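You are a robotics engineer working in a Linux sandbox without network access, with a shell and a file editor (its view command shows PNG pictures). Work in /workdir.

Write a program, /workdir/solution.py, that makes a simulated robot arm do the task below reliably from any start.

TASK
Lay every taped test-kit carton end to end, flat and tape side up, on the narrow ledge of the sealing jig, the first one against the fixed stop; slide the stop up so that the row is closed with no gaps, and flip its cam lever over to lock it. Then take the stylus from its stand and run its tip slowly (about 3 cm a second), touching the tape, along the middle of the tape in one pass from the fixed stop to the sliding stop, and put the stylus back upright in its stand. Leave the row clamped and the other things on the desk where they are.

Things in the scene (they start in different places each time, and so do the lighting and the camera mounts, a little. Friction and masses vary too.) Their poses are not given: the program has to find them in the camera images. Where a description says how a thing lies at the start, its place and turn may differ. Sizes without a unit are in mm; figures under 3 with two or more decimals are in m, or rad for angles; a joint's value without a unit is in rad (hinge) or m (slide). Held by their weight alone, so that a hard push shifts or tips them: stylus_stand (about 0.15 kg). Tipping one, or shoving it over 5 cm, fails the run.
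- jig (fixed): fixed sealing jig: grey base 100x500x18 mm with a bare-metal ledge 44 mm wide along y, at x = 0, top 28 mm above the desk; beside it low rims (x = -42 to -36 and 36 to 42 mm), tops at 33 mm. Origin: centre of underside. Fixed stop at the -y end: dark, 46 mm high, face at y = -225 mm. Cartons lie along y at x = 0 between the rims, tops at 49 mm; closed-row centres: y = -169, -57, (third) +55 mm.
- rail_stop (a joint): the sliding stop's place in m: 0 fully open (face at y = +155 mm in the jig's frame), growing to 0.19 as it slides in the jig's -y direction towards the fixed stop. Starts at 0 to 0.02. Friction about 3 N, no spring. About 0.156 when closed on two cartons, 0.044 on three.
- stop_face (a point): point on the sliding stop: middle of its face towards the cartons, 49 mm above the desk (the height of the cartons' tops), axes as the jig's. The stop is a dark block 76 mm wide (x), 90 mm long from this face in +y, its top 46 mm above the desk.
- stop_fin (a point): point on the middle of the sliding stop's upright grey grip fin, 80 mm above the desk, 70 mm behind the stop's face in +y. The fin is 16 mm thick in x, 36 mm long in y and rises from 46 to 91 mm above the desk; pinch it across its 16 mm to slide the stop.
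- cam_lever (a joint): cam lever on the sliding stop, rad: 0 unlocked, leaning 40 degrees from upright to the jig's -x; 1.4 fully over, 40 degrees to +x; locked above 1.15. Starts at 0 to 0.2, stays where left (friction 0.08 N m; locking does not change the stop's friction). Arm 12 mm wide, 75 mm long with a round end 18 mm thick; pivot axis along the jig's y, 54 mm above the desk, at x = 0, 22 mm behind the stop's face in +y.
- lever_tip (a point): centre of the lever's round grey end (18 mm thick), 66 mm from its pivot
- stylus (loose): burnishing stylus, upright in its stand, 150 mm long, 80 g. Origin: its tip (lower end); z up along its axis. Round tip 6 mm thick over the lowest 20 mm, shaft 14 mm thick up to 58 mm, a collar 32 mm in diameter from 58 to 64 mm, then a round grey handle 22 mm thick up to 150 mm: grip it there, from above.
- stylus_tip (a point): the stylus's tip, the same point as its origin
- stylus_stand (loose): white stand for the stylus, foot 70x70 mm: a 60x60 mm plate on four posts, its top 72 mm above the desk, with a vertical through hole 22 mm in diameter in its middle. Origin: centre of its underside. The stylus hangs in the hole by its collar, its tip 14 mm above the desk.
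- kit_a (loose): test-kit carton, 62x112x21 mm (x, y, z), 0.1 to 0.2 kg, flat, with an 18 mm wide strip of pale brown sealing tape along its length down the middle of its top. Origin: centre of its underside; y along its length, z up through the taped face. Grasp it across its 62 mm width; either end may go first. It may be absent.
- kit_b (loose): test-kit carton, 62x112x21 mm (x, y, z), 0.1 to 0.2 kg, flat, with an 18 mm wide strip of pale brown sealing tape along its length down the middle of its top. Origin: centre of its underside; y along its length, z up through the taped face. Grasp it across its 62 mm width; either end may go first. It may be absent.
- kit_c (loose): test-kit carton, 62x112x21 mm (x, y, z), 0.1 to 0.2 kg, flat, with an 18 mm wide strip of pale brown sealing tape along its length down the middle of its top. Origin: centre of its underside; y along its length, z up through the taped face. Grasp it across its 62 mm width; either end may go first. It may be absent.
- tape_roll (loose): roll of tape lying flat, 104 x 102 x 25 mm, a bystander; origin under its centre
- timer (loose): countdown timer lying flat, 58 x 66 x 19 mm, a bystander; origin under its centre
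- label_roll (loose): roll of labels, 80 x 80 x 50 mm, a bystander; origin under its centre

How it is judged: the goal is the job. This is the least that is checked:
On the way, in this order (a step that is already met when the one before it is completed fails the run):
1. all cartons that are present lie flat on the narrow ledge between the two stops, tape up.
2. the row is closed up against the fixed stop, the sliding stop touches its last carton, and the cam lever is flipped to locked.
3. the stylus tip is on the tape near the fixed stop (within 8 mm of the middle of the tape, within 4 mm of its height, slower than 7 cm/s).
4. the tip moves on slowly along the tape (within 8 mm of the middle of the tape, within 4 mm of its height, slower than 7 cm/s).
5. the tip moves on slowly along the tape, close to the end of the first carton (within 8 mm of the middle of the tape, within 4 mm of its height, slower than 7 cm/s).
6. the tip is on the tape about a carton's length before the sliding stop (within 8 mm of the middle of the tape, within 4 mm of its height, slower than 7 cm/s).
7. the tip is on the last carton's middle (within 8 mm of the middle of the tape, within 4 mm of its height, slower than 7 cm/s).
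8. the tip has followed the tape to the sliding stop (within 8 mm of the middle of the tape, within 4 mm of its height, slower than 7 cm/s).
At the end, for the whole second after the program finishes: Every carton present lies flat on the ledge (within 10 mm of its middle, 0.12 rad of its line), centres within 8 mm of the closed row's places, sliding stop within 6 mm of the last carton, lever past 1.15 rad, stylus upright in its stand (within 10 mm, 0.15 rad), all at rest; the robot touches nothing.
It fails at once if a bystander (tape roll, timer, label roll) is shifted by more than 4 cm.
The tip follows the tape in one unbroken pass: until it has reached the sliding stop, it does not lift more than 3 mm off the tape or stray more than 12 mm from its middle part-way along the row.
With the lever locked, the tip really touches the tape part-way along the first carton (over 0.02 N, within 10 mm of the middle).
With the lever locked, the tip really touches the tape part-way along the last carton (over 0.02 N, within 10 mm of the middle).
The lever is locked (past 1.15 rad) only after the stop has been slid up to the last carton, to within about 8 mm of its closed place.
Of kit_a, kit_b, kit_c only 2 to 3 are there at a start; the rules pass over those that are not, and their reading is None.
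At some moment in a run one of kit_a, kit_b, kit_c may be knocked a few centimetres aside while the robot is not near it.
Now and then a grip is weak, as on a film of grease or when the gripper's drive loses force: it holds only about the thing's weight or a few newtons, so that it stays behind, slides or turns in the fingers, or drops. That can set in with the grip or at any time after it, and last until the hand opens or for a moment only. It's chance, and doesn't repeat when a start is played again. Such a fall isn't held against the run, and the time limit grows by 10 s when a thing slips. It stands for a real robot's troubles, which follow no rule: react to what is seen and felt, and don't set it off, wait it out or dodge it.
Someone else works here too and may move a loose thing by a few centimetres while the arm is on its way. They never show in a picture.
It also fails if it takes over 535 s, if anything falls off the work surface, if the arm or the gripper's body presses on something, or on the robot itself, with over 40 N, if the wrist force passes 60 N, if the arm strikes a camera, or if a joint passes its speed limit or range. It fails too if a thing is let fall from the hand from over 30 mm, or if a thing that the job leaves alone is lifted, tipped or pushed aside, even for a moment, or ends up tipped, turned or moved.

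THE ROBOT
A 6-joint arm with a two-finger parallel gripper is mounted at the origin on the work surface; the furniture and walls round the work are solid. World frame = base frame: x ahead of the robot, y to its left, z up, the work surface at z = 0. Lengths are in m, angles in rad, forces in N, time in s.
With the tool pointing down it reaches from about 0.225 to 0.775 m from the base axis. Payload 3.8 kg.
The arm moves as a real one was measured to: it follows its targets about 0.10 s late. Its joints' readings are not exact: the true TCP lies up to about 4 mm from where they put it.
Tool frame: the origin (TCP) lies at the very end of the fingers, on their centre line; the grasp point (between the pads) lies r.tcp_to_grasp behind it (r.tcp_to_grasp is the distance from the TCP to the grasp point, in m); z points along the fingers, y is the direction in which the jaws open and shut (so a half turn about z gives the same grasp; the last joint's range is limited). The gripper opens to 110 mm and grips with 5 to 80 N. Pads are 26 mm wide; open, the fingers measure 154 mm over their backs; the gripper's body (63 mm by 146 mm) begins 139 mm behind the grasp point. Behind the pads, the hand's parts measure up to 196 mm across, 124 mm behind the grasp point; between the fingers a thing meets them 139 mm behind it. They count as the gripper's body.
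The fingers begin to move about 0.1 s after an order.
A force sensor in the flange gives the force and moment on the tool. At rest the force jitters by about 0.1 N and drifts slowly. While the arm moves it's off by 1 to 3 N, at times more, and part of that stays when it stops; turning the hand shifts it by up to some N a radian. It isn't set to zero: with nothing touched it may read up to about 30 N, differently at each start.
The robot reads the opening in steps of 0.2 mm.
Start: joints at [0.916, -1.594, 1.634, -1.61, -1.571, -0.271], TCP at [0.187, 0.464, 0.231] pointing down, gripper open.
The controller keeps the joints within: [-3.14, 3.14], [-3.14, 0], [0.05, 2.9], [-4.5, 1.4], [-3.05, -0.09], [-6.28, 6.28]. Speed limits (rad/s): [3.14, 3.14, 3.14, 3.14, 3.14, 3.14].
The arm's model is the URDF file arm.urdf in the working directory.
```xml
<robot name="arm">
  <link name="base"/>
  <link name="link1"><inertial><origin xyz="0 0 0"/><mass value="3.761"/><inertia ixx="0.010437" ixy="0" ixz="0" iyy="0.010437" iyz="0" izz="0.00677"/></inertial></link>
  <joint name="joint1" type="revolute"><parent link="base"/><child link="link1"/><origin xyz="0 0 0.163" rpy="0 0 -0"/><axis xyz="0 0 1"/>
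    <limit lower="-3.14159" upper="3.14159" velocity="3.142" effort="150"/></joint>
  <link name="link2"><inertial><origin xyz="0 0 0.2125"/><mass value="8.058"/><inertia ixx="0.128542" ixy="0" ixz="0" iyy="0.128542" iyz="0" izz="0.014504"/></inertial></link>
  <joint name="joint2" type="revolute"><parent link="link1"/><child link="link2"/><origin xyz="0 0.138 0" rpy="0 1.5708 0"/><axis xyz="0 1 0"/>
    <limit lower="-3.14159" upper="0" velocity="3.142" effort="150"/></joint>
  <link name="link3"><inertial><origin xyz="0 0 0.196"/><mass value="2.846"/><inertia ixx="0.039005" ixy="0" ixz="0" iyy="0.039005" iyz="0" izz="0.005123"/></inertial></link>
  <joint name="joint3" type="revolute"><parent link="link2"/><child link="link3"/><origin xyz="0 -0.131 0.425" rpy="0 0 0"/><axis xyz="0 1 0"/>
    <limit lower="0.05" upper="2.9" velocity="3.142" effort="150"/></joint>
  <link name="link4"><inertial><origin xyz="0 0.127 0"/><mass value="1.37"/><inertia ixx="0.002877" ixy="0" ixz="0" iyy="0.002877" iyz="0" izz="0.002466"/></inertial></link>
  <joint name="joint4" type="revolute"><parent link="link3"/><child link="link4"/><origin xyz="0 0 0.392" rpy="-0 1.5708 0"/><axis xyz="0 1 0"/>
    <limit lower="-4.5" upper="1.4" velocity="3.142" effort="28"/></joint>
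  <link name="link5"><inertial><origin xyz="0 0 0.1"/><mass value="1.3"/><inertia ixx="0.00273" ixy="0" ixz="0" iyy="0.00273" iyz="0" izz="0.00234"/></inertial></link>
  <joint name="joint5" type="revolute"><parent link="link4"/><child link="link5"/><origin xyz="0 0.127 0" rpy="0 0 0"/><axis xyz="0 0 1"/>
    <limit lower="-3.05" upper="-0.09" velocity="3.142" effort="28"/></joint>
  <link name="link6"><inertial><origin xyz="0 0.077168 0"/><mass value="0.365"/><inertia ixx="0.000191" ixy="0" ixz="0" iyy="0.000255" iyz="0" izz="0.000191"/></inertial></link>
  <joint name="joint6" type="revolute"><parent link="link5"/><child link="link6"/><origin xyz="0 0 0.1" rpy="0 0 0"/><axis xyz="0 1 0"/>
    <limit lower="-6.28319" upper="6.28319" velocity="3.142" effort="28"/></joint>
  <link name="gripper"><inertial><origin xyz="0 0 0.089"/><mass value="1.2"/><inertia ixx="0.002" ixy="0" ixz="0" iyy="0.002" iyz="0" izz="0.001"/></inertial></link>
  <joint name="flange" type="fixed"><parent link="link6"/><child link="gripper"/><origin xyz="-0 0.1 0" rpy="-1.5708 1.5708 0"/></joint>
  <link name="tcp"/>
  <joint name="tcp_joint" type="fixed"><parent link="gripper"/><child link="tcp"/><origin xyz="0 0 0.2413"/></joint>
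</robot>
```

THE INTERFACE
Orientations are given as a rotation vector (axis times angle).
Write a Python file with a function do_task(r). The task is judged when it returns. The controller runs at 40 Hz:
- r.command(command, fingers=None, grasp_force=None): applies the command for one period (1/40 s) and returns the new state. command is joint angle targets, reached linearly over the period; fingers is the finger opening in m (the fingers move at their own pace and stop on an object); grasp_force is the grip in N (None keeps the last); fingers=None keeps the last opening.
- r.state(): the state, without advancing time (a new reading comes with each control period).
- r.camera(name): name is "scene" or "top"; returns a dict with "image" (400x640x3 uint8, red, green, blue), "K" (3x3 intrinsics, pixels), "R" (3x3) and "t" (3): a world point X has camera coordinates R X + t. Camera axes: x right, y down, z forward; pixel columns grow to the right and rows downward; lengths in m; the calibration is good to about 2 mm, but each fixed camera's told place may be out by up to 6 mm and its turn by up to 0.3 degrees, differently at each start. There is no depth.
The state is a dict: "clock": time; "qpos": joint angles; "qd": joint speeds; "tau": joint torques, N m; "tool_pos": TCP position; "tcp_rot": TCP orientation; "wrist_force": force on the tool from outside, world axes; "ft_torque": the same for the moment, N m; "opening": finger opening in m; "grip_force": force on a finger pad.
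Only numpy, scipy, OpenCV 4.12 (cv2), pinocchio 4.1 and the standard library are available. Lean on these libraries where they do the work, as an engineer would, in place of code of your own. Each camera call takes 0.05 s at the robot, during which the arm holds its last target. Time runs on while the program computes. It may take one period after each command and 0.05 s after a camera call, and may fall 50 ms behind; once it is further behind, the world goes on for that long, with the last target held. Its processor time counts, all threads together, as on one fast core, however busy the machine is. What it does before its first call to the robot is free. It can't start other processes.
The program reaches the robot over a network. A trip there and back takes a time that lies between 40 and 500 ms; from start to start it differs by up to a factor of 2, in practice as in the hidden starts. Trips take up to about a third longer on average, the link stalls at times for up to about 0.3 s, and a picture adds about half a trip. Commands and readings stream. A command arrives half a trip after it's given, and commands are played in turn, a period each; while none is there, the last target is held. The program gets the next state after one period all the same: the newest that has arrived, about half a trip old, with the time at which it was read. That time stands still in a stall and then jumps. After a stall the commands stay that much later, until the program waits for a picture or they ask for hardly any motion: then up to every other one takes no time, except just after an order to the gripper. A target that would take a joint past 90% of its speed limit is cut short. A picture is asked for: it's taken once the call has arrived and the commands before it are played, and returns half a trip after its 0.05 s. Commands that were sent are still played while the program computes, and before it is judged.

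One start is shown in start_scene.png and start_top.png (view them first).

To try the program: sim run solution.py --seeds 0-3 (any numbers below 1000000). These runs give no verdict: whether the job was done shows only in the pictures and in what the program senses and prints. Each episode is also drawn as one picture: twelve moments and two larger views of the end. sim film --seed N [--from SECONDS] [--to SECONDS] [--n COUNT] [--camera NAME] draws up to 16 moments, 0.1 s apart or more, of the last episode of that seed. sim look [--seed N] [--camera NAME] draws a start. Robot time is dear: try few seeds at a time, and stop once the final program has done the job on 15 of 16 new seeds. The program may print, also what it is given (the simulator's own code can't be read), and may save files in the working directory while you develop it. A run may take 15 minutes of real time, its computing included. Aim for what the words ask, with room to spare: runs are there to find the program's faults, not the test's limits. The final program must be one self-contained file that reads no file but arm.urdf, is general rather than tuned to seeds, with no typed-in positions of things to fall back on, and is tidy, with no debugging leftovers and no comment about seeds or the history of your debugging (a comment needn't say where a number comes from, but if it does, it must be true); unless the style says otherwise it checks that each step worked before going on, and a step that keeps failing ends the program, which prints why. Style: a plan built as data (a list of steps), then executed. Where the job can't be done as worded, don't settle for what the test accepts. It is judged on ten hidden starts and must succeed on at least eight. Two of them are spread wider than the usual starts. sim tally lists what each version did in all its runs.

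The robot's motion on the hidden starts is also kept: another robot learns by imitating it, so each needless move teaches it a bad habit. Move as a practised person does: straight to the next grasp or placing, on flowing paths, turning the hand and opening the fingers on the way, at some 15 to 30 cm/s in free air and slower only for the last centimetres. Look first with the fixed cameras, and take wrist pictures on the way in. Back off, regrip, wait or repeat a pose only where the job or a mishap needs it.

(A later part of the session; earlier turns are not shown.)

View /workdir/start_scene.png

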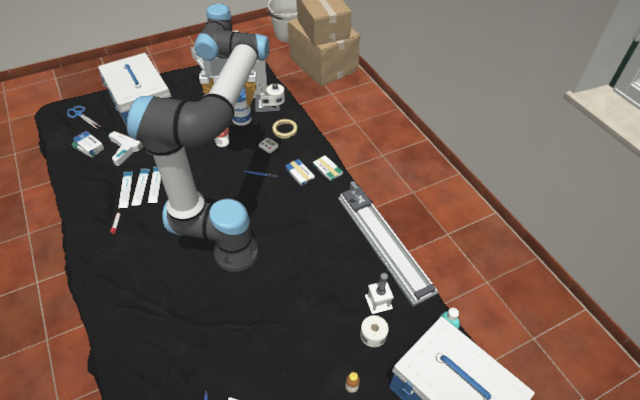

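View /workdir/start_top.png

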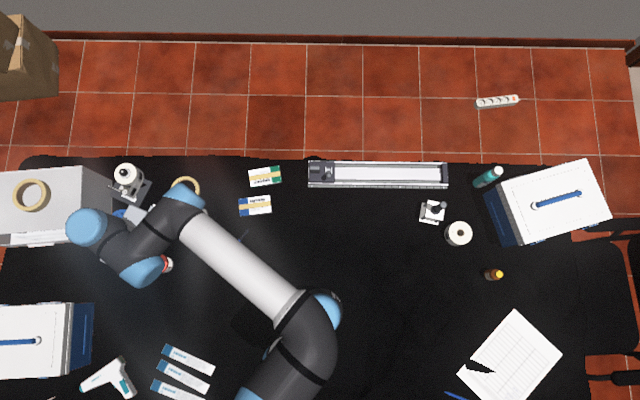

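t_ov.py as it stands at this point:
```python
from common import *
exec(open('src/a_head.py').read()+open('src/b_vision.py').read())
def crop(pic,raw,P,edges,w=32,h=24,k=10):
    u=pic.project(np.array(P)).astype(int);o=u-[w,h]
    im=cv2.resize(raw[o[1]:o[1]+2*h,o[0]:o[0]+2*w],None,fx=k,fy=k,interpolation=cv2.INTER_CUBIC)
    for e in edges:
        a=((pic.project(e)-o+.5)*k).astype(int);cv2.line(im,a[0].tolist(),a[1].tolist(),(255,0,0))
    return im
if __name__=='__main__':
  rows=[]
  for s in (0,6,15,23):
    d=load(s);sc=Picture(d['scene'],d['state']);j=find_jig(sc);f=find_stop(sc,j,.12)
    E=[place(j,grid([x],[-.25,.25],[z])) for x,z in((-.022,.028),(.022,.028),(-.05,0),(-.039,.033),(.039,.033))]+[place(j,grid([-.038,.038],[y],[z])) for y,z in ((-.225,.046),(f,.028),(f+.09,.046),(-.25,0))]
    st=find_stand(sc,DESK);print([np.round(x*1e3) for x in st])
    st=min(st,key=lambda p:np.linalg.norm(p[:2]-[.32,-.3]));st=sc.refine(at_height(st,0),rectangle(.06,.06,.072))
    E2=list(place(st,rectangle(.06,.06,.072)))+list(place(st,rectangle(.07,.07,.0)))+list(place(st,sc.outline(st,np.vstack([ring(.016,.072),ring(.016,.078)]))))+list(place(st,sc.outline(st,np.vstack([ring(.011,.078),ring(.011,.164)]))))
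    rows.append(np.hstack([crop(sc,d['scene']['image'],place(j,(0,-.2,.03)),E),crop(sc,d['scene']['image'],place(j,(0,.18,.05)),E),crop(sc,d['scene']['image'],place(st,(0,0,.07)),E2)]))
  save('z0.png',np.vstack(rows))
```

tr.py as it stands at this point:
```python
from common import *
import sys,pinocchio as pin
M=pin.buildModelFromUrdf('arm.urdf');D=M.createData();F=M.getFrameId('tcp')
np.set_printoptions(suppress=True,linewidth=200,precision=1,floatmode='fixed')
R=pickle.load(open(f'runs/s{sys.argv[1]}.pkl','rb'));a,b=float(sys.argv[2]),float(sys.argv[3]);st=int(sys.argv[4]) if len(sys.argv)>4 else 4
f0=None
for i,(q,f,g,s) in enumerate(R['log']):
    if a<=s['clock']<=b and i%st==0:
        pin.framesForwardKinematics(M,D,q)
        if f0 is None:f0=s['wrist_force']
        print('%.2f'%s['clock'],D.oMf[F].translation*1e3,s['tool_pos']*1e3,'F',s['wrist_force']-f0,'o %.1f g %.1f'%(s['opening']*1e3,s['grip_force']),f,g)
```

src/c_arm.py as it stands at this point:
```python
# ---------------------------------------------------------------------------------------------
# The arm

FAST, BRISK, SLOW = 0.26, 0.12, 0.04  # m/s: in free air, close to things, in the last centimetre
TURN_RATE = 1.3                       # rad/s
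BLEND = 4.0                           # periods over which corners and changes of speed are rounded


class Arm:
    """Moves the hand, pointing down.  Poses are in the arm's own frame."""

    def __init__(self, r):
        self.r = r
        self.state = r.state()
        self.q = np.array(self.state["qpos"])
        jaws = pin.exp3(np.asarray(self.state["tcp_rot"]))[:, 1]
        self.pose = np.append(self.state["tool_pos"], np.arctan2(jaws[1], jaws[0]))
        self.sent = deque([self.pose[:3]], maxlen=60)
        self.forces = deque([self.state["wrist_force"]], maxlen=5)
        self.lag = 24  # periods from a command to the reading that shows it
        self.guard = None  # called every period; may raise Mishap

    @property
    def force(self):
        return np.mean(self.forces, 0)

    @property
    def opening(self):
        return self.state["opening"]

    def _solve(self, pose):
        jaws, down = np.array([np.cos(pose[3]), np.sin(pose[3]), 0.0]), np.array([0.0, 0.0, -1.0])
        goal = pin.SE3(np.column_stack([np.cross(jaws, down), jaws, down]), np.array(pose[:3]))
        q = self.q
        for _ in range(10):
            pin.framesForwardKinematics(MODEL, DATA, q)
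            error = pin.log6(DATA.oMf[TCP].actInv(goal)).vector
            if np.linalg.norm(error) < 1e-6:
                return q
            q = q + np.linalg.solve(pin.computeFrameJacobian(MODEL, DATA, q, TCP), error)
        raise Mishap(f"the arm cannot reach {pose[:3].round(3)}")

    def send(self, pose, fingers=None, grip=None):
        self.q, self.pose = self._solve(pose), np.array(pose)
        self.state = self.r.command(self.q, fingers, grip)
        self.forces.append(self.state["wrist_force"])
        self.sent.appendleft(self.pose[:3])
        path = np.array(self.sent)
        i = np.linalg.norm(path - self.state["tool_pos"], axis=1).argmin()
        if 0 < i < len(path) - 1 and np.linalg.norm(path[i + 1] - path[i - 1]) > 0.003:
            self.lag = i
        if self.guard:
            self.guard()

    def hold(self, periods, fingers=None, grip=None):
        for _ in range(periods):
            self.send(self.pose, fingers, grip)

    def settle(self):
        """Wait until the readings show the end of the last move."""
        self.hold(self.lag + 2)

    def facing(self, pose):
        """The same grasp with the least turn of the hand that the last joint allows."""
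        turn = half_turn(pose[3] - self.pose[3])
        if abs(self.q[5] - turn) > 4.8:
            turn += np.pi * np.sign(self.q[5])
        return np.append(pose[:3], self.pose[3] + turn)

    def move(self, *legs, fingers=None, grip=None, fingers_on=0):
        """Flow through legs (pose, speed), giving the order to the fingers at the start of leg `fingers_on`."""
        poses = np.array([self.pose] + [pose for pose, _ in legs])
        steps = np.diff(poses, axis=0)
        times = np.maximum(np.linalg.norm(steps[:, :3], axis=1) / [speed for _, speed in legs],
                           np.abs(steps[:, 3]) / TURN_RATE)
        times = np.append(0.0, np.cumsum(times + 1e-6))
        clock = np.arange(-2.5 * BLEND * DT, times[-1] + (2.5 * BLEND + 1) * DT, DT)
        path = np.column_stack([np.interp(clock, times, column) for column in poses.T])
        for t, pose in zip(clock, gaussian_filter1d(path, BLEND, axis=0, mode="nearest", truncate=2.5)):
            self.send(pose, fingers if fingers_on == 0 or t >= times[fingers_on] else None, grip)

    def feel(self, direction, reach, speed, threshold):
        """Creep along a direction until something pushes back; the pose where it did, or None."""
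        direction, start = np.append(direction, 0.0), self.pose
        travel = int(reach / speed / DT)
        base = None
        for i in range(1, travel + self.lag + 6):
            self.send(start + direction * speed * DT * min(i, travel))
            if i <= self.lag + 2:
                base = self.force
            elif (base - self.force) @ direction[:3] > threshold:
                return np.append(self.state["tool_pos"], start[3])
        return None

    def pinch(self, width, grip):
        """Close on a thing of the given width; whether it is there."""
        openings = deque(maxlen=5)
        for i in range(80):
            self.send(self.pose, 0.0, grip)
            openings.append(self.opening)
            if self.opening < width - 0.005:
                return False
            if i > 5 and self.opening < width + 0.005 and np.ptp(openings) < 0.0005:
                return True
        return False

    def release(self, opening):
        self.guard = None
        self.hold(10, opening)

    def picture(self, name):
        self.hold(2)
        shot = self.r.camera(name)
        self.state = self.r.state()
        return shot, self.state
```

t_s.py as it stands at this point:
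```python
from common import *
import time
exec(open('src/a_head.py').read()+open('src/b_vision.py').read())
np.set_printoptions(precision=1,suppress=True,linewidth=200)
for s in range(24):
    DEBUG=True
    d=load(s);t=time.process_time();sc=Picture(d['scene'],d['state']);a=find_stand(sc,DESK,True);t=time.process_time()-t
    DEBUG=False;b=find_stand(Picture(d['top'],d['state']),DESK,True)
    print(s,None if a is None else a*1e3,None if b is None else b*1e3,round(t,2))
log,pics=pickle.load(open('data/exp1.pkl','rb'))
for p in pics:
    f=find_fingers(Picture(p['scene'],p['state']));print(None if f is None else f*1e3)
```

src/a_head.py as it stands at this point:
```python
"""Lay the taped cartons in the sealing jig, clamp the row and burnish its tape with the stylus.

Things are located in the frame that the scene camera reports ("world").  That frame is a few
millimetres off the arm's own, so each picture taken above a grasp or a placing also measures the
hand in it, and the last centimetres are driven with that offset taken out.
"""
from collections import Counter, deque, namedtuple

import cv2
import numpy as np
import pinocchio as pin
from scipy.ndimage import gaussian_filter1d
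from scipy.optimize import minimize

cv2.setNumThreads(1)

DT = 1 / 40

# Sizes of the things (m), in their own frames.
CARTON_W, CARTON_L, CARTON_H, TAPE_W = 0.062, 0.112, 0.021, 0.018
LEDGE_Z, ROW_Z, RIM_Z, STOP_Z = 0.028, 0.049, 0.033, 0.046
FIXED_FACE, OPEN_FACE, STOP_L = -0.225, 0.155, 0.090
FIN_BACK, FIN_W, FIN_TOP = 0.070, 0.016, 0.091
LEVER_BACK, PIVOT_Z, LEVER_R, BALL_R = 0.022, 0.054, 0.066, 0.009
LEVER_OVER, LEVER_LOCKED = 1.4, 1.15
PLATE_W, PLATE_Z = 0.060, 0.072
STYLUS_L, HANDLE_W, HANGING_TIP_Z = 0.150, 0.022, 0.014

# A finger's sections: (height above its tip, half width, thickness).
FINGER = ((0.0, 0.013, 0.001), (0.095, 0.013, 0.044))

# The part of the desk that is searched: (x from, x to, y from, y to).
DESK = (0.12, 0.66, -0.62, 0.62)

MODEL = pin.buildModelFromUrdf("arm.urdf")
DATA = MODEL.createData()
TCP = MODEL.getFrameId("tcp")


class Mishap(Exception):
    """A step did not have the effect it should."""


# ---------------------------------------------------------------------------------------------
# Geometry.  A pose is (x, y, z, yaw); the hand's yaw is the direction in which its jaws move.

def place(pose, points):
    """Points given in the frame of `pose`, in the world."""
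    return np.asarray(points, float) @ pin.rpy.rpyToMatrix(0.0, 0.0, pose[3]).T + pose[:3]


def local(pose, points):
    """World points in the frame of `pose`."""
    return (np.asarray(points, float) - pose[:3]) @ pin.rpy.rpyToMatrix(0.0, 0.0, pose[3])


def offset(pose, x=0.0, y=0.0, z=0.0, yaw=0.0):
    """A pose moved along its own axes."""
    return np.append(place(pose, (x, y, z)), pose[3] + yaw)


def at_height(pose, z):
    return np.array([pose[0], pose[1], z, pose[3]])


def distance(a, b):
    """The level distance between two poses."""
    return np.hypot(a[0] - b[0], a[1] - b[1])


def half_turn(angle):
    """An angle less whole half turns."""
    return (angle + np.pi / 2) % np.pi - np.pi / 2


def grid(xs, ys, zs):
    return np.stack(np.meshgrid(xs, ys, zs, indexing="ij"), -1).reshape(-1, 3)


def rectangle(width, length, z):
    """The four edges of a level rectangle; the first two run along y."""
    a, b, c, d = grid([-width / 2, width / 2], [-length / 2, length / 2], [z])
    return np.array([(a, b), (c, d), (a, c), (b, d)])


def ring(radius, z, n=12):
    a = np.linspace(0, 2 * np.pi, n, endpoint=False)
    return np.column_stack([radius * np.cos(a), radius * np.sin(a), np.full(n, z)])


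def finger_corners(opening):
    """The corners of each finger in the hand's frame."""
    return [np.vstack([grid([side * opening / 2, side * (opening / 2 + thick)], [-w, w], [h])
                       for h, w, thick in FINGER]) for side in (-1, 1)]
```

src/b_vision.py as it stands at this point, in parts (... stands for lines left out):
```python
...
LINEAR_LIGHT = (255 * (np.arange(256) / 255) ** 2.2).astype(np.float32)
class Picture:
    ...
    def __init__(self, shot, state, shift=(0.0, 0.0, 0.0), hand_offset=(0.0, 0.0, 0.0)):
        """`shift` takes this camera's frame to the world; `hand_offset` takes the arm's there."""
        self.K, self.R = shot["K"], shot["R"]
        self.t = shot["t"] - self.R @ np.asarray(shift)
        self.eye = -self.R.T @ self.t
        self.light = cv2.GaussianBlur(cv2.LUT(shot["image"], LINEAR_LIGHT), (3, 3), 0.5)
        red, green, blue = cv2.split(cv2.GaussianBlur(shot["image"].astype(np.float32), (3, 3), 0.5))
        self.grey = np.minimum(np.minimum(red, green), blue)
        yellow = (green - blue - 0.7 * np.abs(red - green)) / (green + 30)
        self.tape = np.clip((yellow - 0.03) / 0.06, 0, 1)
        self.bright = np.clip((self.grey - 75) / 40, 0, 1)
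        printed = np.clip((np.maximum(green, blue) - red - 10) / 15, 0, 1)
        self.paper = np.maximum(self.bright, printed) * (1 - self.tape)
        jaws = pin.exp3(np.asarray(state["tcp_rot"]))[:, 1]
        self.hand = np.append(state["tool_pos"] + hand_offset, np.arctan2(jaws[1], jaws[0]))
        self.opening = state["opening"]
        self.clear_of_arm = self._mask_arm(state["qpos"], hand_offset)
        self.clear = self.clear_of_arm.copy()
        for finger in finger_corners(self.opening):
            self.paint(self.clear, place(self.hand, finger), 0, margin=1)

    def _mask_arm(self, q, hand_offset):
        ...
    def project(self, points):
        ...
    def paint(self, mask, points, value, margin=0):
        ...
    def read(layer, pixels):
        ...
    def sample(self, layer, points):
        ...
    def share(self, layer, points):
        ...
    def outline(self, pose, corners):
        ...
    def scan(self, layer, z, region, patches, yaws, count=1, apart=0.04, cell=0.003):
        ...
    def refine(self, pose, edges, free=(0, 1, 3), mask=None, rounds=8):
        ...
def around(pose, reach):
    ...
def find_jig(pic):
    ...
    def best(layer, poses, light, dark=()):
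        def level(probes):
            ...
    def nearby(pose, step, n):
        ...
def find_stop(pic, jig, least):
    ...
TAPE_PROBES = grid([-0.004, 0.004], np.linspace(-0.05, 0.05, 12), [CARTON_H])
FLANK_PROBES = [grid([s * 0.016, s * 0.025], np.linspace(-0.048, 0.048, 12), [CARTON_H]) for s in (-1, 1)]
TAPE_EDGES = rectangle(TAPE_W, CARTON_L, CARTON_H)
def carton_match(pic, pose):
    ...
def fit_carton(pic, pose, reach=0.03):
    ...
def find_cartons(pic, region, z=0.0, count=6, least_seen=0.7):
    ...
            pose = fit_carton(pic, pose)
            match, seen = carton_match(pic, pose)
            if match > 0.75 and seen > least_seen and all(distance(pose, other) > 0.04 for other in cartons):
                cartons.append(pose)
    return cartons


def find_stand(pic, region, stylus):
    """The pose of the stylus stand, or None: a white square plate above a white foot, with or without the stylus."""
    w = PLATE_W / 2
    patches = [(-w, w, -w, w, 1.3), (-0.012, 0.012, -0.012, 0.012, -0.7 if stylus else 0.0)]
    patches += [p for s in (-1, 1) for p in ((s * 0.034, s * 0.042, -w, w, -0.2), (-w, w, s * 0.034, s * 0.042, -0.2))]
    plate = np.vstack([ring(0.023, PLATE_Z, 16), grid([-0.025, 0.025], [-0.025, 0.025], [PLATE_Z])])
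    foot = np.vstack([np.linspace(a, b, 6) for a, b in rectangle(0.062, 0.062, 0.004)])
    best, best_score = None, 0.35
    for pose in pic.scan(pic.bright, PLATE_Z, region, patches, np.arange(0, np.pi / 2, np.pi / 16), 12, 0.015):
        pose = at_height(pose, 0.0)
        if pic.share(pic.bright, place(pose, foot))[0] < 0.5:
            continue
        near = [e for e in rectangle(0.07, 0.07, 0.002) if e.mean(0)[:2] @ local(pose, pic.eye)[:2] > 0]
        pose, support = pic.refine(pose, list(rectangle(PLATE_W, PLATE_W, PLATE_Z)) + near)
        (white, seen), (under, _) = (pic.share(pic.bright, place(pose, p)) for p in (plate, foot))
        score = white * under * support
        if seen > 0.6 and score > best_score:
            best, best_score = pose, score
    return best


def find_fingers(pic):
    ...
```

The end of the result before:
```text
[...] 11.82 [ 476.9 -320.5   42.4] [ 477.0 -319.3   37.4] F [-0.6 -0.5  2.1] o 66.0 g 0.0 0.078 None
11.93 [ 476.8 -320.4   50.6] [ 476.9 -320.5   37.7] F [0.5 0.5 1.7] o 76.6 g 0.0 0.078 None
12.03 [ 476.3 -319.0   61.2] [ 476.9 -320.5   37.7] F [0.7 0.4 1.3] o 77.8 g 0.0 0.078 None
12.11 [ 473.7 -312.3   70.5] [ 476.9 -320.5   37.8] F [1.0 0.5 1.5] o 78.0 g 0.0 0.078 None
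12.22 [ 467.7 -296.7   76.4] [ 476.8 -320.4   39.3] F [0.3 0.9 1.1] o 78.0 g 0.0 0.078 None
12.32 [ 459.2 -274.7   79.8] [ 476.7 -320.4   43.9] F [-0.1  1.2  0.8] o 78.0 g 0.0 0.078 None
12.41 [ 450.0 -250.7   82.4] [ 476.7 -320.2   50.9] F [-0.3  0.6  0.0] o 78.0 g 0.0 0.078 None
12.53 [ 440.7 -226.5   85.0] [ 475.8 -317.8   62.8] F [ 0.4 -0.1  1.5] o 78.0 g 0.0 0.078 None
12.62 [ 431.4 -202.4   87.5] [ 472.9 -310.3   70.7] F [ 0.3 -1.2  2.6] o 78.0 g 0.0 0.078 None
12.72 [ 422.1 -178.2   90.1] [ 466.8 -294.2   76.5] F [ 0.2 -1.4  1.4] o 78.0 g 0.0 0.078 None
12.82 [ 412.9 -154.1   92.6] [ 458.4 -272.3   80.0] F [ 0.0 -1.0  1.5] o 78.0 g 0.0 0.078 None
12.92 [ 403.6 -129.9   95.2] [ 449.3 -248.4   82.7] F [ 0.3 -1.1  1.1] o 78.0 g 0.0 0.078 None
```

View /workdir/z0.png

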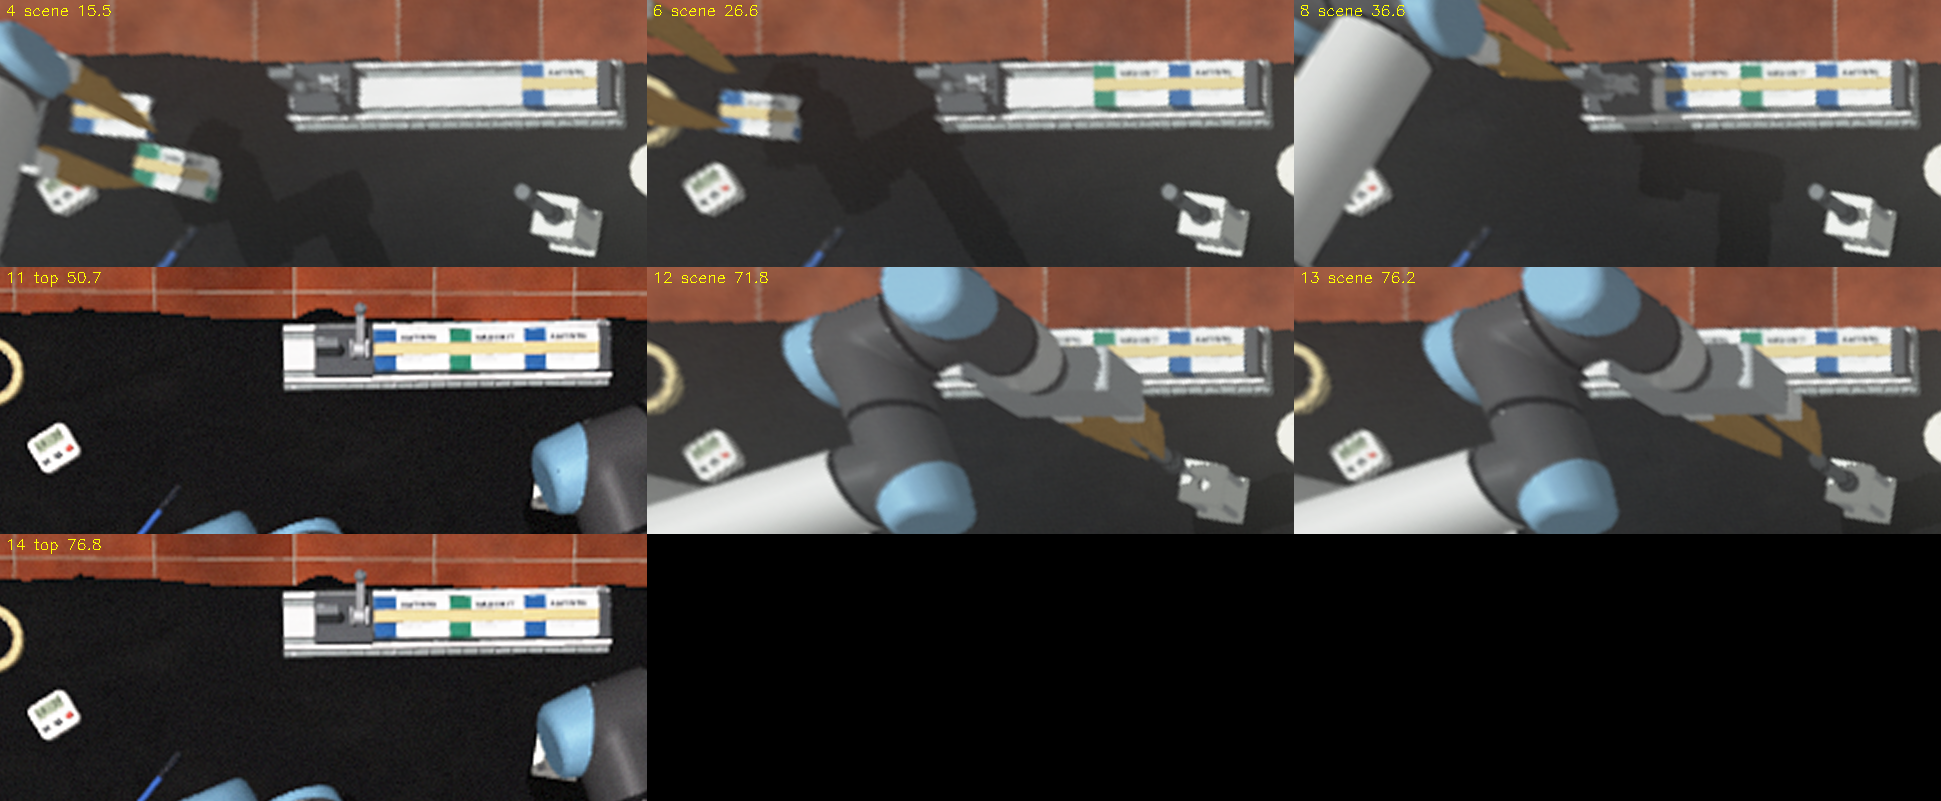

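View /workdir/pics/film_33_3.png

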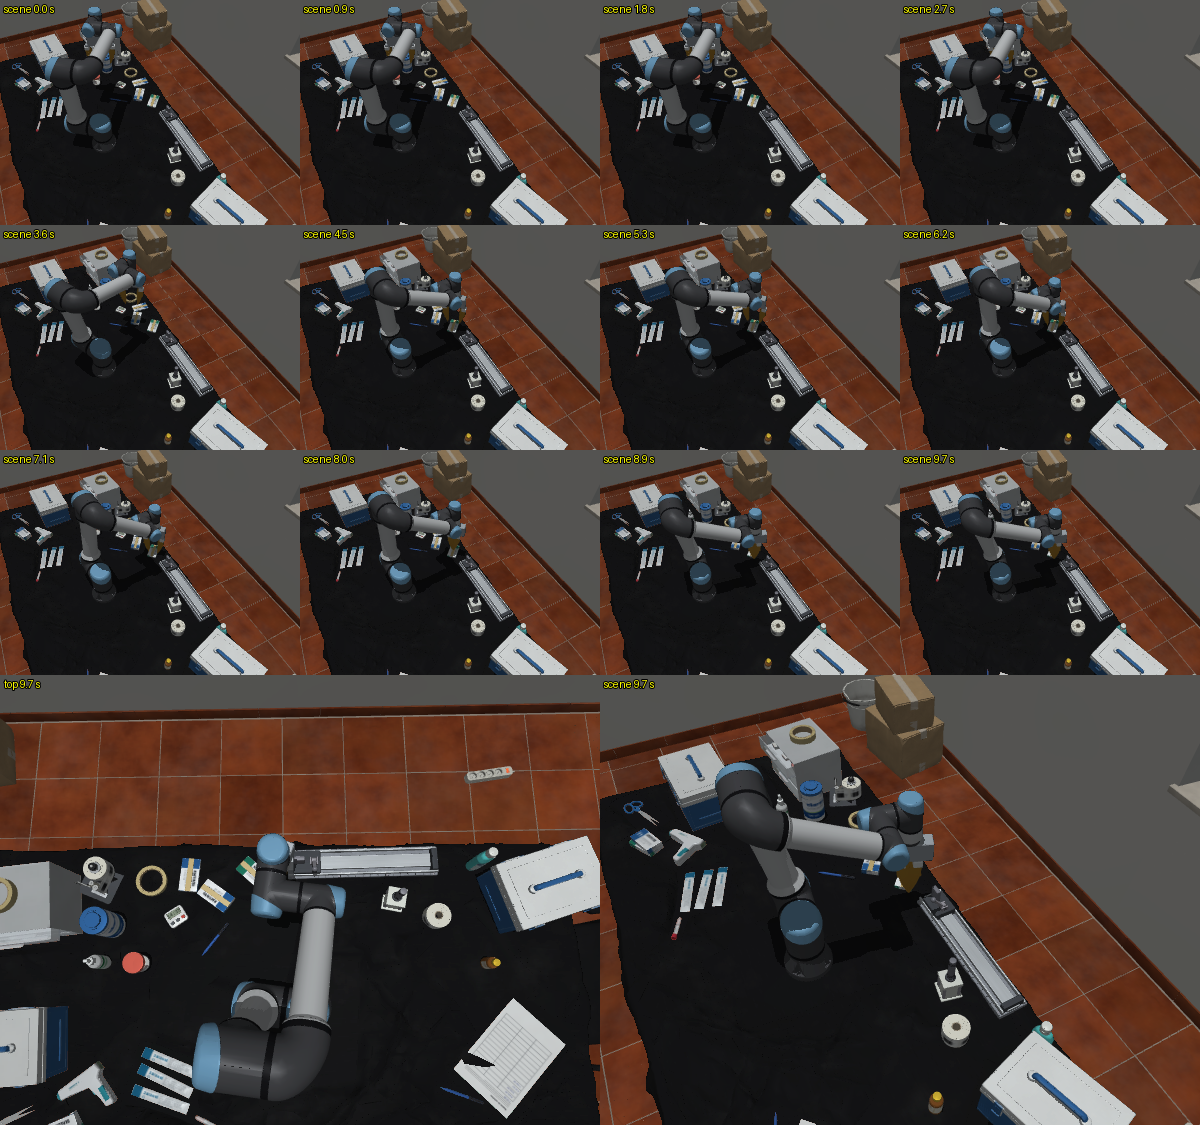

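```bash
cd /workdir; cat > src/c_arm.py <<'E'
# ---------------------------------------------------------------------------------------------
# The arm

FAST, BRISK, SLOW = 0.26, 0.13, 0.04  # m/s: in free air, close to things, in the last centimetre
TURN_RATE = 1.3                       # rad/s
BLEND = 4.0                           # periods over which corners and changes of speed are rounded


def via(pose, z=None):
    """A point to pass through, with the hand's turn left to be spread over the way."""
    return np.array([pose[0], pose[1], pose[2] if z is None else z, np.nan])


class Arm:
    """Moves the hand, pointing down.  Poses are in the arm's own frame."""

    def __init__(self, r):
        self.r = r
        self.state = r.state()
        self.q = np.array(self.state["qpos"])
        self.pose = hand_pose(self.state)
        self.sent = deque([self.pose[:3]], maxlen=60)
        self.grips = deque([0.0], maxlen=60)
        self.forces = deque([self.state["wrist_force"]], maxlen=4)
        self.lag = 24      # periods from a command to the reading that shows it
        self.width = None  # of the thing in the fingers

    @property
    def force(self):
        return np.mean(self.forces, 0)

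    @property
    def empty(self):
        """The fingers have shut past the thing they held."""
        return self.state["opening"] < self.width - 0.007

    @property
    def weak(self):
        """The pads press much less than they were told to."""
        return self.state["grip_force"] < 0.8 * min(list(self.grips)[:self.lag + 20])

    def slipping(self):
        return self.empty or self.weak

    def _solve(self, pose):
        jaws, down = np.array([np.cos(pose[3]), np.sin(pose[3]), 0.0]), np.array([0.0, 0.0, -1.0])
        goal = pin.SE3(np.column_stack([np.cross(jaws, down), jaws, down]), np.array(pose[:3]))
        q = self.q
        for _ in range(10):
            pin.framesForwardKinematics(MODEL, DATA, q)
            error = pin.log6(DATA.oMf[TCP].actInv(goal)).vector
            if np.linalg.norm(error) < 1e-6:
                return q
            q = q + np.linalg.solve(pin.computeFrameJacobian(MODEL, DATA, q, TCP), error)
        raise Mishap(f"the arm cannot reach {pose[:3].round(3)}")

    def send(self, pose, fingers=None, grip=None):
        self.q, self.pose = self._solve(pose), np.array(pose)
        self.state = self.r.command(self.q, fingers, grip)
        self.forces.append(self.state["wrist_force"])
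        self.grips.appendleft(grip or self.grips[0])
        self.sent.appendleft(self.pose[:3])
        path = np.array(self.sent)
        i = np.linalg.norm(path - self.state["tool_pos"], axis=1).argmin()
        if 0 < i < len(path) - 1 and np.linalg.norm(path[i + 1] - path[i - 1]) > 0.006:
            self.lag = i

    def hold(self, periods, fingers=None, grip=None):
        for _ in range(periods):
            self.send(self.pose, fingers, grip)

    def settle(self):
        """Wait until the readings show the end of the last move."""
        self.hold(self.lag + 3)

    def facing(self, pose):
        """The same grasp with the least turn of the hand that the last joint allows."""
        turn = half_turn(pose[3] - self.pose[3])
        if abs(self.q[5] - turn) > 4.8:
            turn += np.pi * np.sign(self.q[5])
        return np.append(pose[:3], self.pose[3] + turn)

    def _path(self, legs):
        """One pose a period through the legs, and the period at which each leg begins."""
        poses = np.array([self.pose] + [pose for pose, _ in legs])
        spans = np.linalg.norm(np.diff(poses[:, :3], axis=0), axis=1) / [speed for _, speed in legs] + 1e-6
        times, given = np.append(0.0, np.cumsum(spans)), ~np.isnan(poses[:, 3])
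        poses[:, 3] = np.interp(times, times[given], poses[given, 3])
        times = np.append(0.0, np.cumsum(np.maximum(spans, np.abs(np.diff(poses[:, 3])) / TURN_RATE))) / DT
        lead = int(2.5 * BLEND)
        clock = np.arange(-lead, times[-1] + lead + 1)
        path = np.column_stack([np.interp(clock, times, column) for column in poses.T])
        return gaussian_filter1d(path, BLEND, axis=0, mode="nearest", radius=lead), times + lead

    def move(self, *legs, fingers=None, fingers_on=0, grip=None, until=None):
        """Flow through legs (pose, speed), ordering the fingers as leg `fingers_on` begins.

        Brakes and returns False as soon as `until()` holds.
        """
        path, starts = self._path(legs)
        for i, pose in enumerate(path):
            self.send(pose, fingers if fingers_on == 0 or i >= starts[fingers_on] else None, grip)
            if until and until():
                periods = min(10, int(np.abs(path[min(i + 1, len(path) - 1)] - pose).max() / 0.0004))
                for t in i + np.cumsum(np.linspace(1, 0, periods + 2)[1:-1]):
                    self.send([np.interp(t, np.arange(len(path)), column) for column in path.T])
                return False
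        return True

    def feel(self, *legs, threshold, grip=None, until=None):
        """Move as above, creeping on the last leg until something pushes back; where it did, or None."""
        start, end = (legs[-2][0] if len(legs) > 1 else self.pose), legs[-1][0]
        direction = (end - start)[:3] / np.linalg.norm((end - start)[:3])
        pushes = []

        def touched():
            away = self.state["tool_pos"] - start[:3]
            if pushes or np.linalg.norm(away) < 0.002 or (away @ direction > 0 and np.linalg.norm(away) < 0.006):
                pushes.append(-self.force @ direction)
            return bool(pushes) and pushes[-1] - min(pushes) > threshold

        if self.move(*legs, grip=grip, until=lambda: touched() or (until and until())):
            for _ in range(self.lag + 4):
                self.hold(1)
                if touched():
                    break
        return np.append(self.state["tool_pos"], end[3]) if touched() else None

    def pinch(self, width, grip):
        """Close on a thing of the given width; whether it is in the fingers."""
        self.width = width
        openings = deque(maxlen=5)
        for i in range(100):
            self.send(self.pose, 0.0, grip)
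            openings.append(self.state["opening"])
            if i > self.lag and np.ptp(openings) < 0.0005 and (self.empty or self.state["grip_force"] > 0.3):
                return not self.empty and openings[-1] < width + 0.006
        return False

    def release(self, opening):
        self.hold(6, opening)

    def picture(self, name):
        self.hold(2)
        shot = self.r.camera(name)
        self.state = self.r.state()
        return shot, self.state


E
python - <<'E'
s=open('src/a_head.py').read()
s=s.replace('def finger_corners','''def hand_pose(state):
    jaws = pin.exp3(np.asarray(state["tcp_rot"]))[:, 1]
    return np.append(state["tool_pos"], np.arctan2(jaws[1], jaws[0]))


def finger_corners''')
open('src/a_head.py','w').write(s)
s=open('src/b_vision.py').read()
s=s.replace('''        jaws = pin.exp3(np.asarray(state["tcp_rot"]))[:, 1]
        self.hand = np.append(state["tool_pos"] + hand_offset, np.arctan2(jaws[1], jaws[0]))
''','''        self.hand = hand_pose(state) + np.append(hand_offset, 0.0)
''')
s=s.replace('def find_stand','''def find_row(pic, jig, n):
    """The centres (x, y in the jig's frame) of n cartons that lie flat on the ledge; None if they do not."""
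    ys = np.arange(FIXED_FACE - 0.004, OPEN_FACE + 0.004, 0.001)
    line = place(jig, grid([-0.003, 0.0, 0.003], ys, [ROW_Z]).reshape(3, -1, 3))
    evidence = ((pic.sample(pic.tape, line) - 0.6) * pic.sample(pic.clear, line)).mean(0)
    cells = round(CARTON_L / 0.001)
    gain = np.convolve(evidence, np.ones(cells), "valid")
    gain -= 0.01 * np.abs(np.arange(len(gain)) - 4)
    # totals[k][i]: the most tape that k + 1 cartons can cover if the last of them begins at ys[i].
    totals = [gain]
    for _ in range(n - 1):
        totals.append(gain + np.append(np.full(cells, -np.inf), np.maximum.accumulate(totals[-1])[:-cells]))
    row, limit = [], len(gain)
    for total in totals[:n][::-1]:
        i = total[:limit].argmax()
        limit = i - cells + 1
        pose, _ = pic.refine(offset(jig, y=ys[i] + CARTON_L / 2, z=LEDGE_Z), TAPE_EDGES[:2], free=(0, 3))
        match, seen = carton_match(pic, pose)
        x = local(jig, pose[:3])[0] if seen > 0.5 else 0.0
        if seen > 0.5 and (match < 0.75 or abs(x) > 0.0065 or abs(pose[3] - jig[3]) > 0.075):
            LOG("row bad", x, pose[3] - jig[3], float(match), float(seen))
            return None
        row.insert(0, (x, ys[i] + CARTON_L / 2))
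    return np.reshape(row, (-1, 2))


def tape_ends(pic, pose):
    """The two ends of a carton's tape as they are seen at the pose's height."""
    line = place(pose, grid([0], np.arange(-0.09, 0.09, 0.001), [CARTON_H]))
    runs, _ = label(pic.sample(pic.tape, line) > 0.5)
    return line[runs == runs[len(runs) // 2]][[0, -1]]


def triangulate(pics, points):
    """The point nearest to the lines of sight from each picture through its point, and how far they miss it."""
    rays = [(point - pic.eye) / np.linalg.norm(point - pic.eye) for pic, point in zip(pics, points)]
    across = [np.eye(3) - np.outer(ray, ray) for ray in rays]
    point = np.linalg.solve(sum(across), sum(a @ pic.eye for a, pic in zip(across, pics)))
    return point, np.linalg.norm(across[0] @ (point - pics[0].eye))


def find_lever(pic, jig, face):
    """The lever's angle, from where its grey round end stands out; None if it is hidden."""
    angles = np.linspace(0.0, LEVER_OVER, 29)
    balls = np.array([lever_ball(face, a) for a in angles])[:, None]
    (inner, seen), (outer, _) = (pic.share(pic.grey, place(jig, balls + ring(radius, 0.0))) for radius in (0.004, 0.014))
    return angles[np.argmax((inner - outer) / (inner + outer))] if seen.min() > 0.9 else None


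def find_stand''')
open('src/b_vision.py','w').write(s)
s=open('src/a_head.py').read()
s=s.replace('def hand_pose','''def lever_ball(face, angle):
    """The centre of the lever's round end in the jig's frame."""
    lean = angle - LEVER_OVER / 2
    return np.array([LEVER_R * np.sin(lean), face + LEVER_BACK, PIVOT_Z + LEVER_R * np.cos(lean)])


def hand_pose''').replace("import gaussian_filter1d","import gaussian_filter1d, label")
open('src/a_head.py','w').write(s)
E
cat > t_r.py <<'E'
from t_ov import *
import sys
np.set_printoptions(precision=1,suppress=True,linewidth=200)
def LOG(*a):print('   ',*a)
import t_ov;t_ov.LOG=LOG
for sd in (0,2):
  R=pickle.load(open(f'runs/s{sd}.pkl','rb'))
  P=R['pics'];j=find_jig(Picture(*P[0][1:3]));sh=(j-find_jig(Picture(*P[1][1:3])))[:3]
  for i,n in ((3,0),(4,1),(5,1),(6,2),(7,2),(8,3),(9,3),(10,3),(11,3),(12,3),(13,3),(14,3)):
    nm,c,s,k=P[i];p=Picture(c,s,sh if nm=='top' else (0,0,0));r=find_row(p,j,n)
    f=find_stop(p,j,.1);print(sd,i,nm,None if r is None else (r*1e3).ravel(),f,f and find_lever(p,j,f),[ (local(j,p.refine(offset(j,0,y,.028),[TAPE_EDGES[e]],free=(1,))[0][:3])[1]*1e3).round(1) for y,e in((-.169,2),(-.169+.112*(n-1),3))])
E
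python t_r.py
```

```text
0 3 scene [] None None [np.float64(-170.6), np.float64(-282.6)]
0 4 scene [  -0.5 -168. ] 0.14100000000000007 0.5499999999999999 [np.float64(-168.2), np.float64(-167.8)]
0 5 scene [  -0.6 -168. ] None None [np.float64(-168.3), np.float64(-167.3)]
0 6 scene [  -0.5 -168.    -0.4  -56. ] 0.14100000000000007 0.5499999999999999 [np.float64(-168.3), np.float64(-55.1)]
0 7 scene [  -0.5 -168.    -0.5  -56. ] 0.11100000000000003 None [np.float64(-168.3), np.float64(-54.5)]
0 8 scene [  -0.6 -167.    -0.5  -55.     0.9   57. ] 0.10000000000000002 0.3 [np.float64(-168.3), np.float64(58.6)]
0 9 top [  -1.7 -171.    -0.8  -59.     0.    53. ] None None [np.float64(-169.5), np.float64(55.0)]
0 10 scene [  -0.6 -168.     1.5  -56.     0.    56. ] None None [np.float64(-168.3), np.float64(55.0)]
0 11 top [  -1.7 -169.    -0.9  -57.     0.2   55. ] 0.11200000000000003 1.4 [np.float64(-169.5), np.float64(55.6)]
0 12 scene [  -0.5 -168.     1.7  -56.     0.    56. ] None None [np.float64(-168.3), np.float64(55.0)]
0 13 scene [  -0.6 -168.     1.6  -56.     0.    56. ] None None [np.float64(-168.3), np.float64(55.0)]
0 14 top [  -1.7 -169.    -0.9  -57.     0.3   55. ] 0.11200000000000003 1.4 [np.float64(-169.4), np.float64(55.5)]
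2 3 scene [] None None [np.float64(-170.5), np.float64(-282.5)]
2 4 scene [   0.8 -168. ] 0.13400000000000006 0.6 [np.float64(-167.6), np.float64(-167.0)]
2 5 scene [   1.3 -167. ] None None [np.float64(-170.6), np.float64(-167.4)]
2 6 scene [   0.9 -168.     0.3  -56. ] 0.13400000000000006 0.6 [np.float64(-167.8), np.float64(-55.5)]
2 7 scene [   1.4 -168.     0.1  -56. ] 0.10000000000000002 None [np.float64(-167.9), np.float64(-55.2)]
2 8 scene [   0.9 -168.     0.1  -56.     0.3   56. ] 0.09000000000000001 0.35 [np.float64(-167.8), np.float64(52.8)]
2 9 top [   0.2 -171.    -0.8  -59.     0.    53. ] None None [np.float64(-169.4), np.float64(55.0)]
2 10 scene [   0. -169.    0.  -57.    0.   55.] None None [np.float64(-167.8), np.float64(55.0)]
2 11 top [   0.1 -169.    -0.9  -57.    -0.1   55. ] 0.10900000000000003 0.39999999999999997 [np.float64(-169.4), np.float64(55.0)]
2 12 scene [   0. -169.    0.  -57.    0.   59.] None None [np.float64(-167.8), np.float64(55.0)]
2 13 scene [   0. -169.    0.  -57.    0.   61.] None None [np.float64(-167.8), np.float64(57.6)]
2 14 top [   0.1 -169.    -0.9  -57.    -0.    55. ] 0.10900000000000003 0.39999999999999997 [np.float64(-169.5), np.float64(55.1)]
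```

```bash
cd /workdir; python - <<'E'
from t_ov import *
ims=[]
for sd in (0,2):
  P=pickle.load(open(f'runs/s{sd}.pkl','rb'))['pics'];j=find_jig(Picture(*P[0][1:3]));sh=(j-find_jig(Picture(*P[1][1:3])))[:3]
  row=[]
  for i in (1,11):
    p=Picture(*P[i][1:3],sh);f=.111 if i==11 else find_stop(p,j,.13)
    row.append(crop(p,P[i][1]['image'],place(j,(0,f+.03,.08)),[place(j,[lever_ball(f,0),lever_ball(f,1.4)])]))
  p=Picture(*P[12][1:3]);row.append(crop(p,P[12][1]['image'],p.hand[:3]-(0,0,.08),[]))
  ims.append(np.hstack(row))
save('z0.png',np.vstack(ims))
E
python tr.py 2 45 50 5
```

View /workdir/z0.png

```text
45.03 [485.7 -53.4 106.4] [462.2 -30.6  95.9] F [0.0 0.0 0.0] o 80.0 g 0.0 None 5.0
45.17 [495.1 -54.0 109.5] [462.8 -43.3  96.7] F [ 0.4 -0.3  0.3] o 80.0 g 0.0 None 5.0
45.29 [504.9 -54.7 111.1] [467.5 -50.3  98.0] F [ 0.0  0.1 -0.1] o 80.0 g 0.0 None 5.0
45.40 [514.8 -55.4 111.3] [474.1 -52.4 100.8] F [-0.8  0.1 -1.0] o 80.0 g 0.7 None 5.0
45.51 [524.5 -56.0 110.0] [481.3 -53.0 104.3] F [-3.3  0.3  2.1] o 80.0 g 1.9 None 5.0
45.66 [533.2 -56.6 107.7] [492.4 -53.9 108.7] F [-2.1 -0.6  2.1] o 80.0 g 1.2 None 5.0
45.79 [538.2 -56.9 105.9] [502.8 -54.6 110.8] F [-2.8  0.3  1.6] o 80.0 g 0.9 None 5.0
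45.91 [539.4 -57.0 105.5] [512.1 -55.2 111.3] F [-1.7 -1.2  1.0] o 80.0 g 0.8 None 5.0
46.03 [539.9 -57.1 105.4] [521.9 -55.9 110.4] F [-0.8 -1.1  1.4] o 80.0 g 0.7 None None
46.16 [540.9 -57.1 105.4] [530.8 -56.5 108.3] F [-0.4 -0.8  1.9] o 80.0 g 0.6 None None
46.29 [541.9 -57.2 105.4] [537.1 -56.9 106.2] F [-0.2 -0.7  0.3] o 80.0 g 0.5 None None
46.39 [542.9 -57.3 105.4] [538.9 -57.0 105.6] F [-0.5 -0.1  1.4] o 80.0 g 0.5 None None
46.53 [543.9 -57.3 105.4] [539.7 -57.0 105.4] F [-0.3 -0.3  0.5] o 80.0 g 0.5 None None
46.64 [544.9 -57.4 105.4] [540.5 -57.1 105.4] F [-0.9  0.1 -0.3] o 80.0 g 0.6 None None
46.79 [545.9 -57.5 105.4] [541.6 -57.1 105.3] F [-1.1 -0.4 -0.2] o 80.0 g 0.7 None None
46.92 [546.9 -57.5 105.4] [542.5 -57.2 105.3] F [-0.8 -0.4 -1.0] o 80.0 g 0.8 None None
47.03 [547.9 -57.6 105.4] [543.4 -57.3 105.2] F [-1.2 -0.7 -1.4] o 80.0 g 0.9 None None
47.17 [548.9 -57.7 105.4] [544.5 -57.3 105.2] F [-2.3 -0.5 -2.1] o 80.0 g 1.0 None None
47.28 [549.9 -57.7 105.4] [545.4 -57.4 105.2] F [-1.6 -0.5 -1.8] o 80.0 g 1.0 None None
47.42 [550.9 -57.8 105.4] [546.4 -57.4 105.2] F [-1.3 -0.8 -1.2] o 80.0 g 1.0 None None
47.53 [551.9 -57.8 105.4] [547.3 -57.5 105.1] F [-1.8 -0.9 -1.6] o 80.0 g 1.0 None None
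47.67 [552.9 -57.9 105.4] [548.4 -57.6 105.1] F [-1.9 -0.4 -1.6] o 80.0 g 1.1 None None
47.79 [553.9 -58.0 105.4] [549.4 -57.6 105.1] F [-2.1 -0.3 -1.8] o 80.0 g 1.1 None None
47.90 [554.9 -58.0 105.4] [550.3 -57.7 105.1] F [-2.0  0.4 -1.3] o 80.0 g 1.1 None None
48.04 [555.9 -58.1 105.4] [551.4 -57.8 105.2] F [-1.5 -0.0 -1.4] o 80.0 g 1.1 None None
48.16 [556.9 -58.2 105.4] [552.3 -57.8 105.2] F [-1.3 -0.6 -1.3] o 80.0 g 1.1 None None
48.28 [557.5 -58.2 105.4] [553.4 -57.9 105.2] F [-1.4 -0.4 -1.3] o 80.0 g 1.0 None None
48.41 [557.5 -58.2 105.4] [554.4 -58.0 105.2] F [-0.6 -0.3 -0.6] o 80.0 g 0.8 None None
48.53 [557.5 -58.2 105.4] [555.4 -58.1 105.3] F [-1.2 -0.8 -0.2] o 80.0 g 0.7 None None
48.67 [557.5 -58.2 105.4] [556.3 -58.1 105.2] F [-3.4 -0.6 -0.6] o 80.0 g 1.7 None None
48.78 [557.5 -58.2 105.4] [556.8 -58.1 105.1] F [-4.6  0.0 -0.3] o 80.0 g 2.3 None None
48.91 [557.5 -58.2 105.4] [556.8 -58.1 105.1] F [-4.6 -0.1  0.0] o 80.0 g 2.4 None None
49.03 [557.4 -58.2 105.7] [556.8 -58.1 105.1] F [-4.7 -0.1 -0.1] o 80.0 g 2.4 None None
49.16 [556.8 -58.2 108.7] [556.8 -58.1 105.1] F [-4.6  0.1 -0.3] o 80.0 g 2.4 None None
49.29 [554.9 -58.2 118.1] [556.8 -58.1 105.1] F [-4.5 -0.2 -0.2] o 80.0 g 2.4 None None
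49.42 [552.1 -58.3 131.9] [556.8 -58.1 105.1] F [-4.6  0.1 -0.2] o 80.0 g 2.4 None None
49.53 [548.0 -60.8 146.0] [556.7 -58.1 105.2] F [-4.1 -0.1 -0.8] o 80.0 g 2.1 None None
49.66 [539.1 -73.0 158.0] [556.6 -58.2 107.5] F [-0.5  0.4 -1.0] o 80.0 g 0.4 0.05 None
49.77 [525.0 -96.2 167.6] [555.6 -58.2 113.9] F [ 0.9  0.4 -1.3] o 80.0 g 0.0 0.05 None
49.91 [ 509.2 -122.9  176.3] [552.8 -58.3 128.2] F [ 0.7 -0.5 -0.6] o 80.0 g 0.0 0.05 None
```

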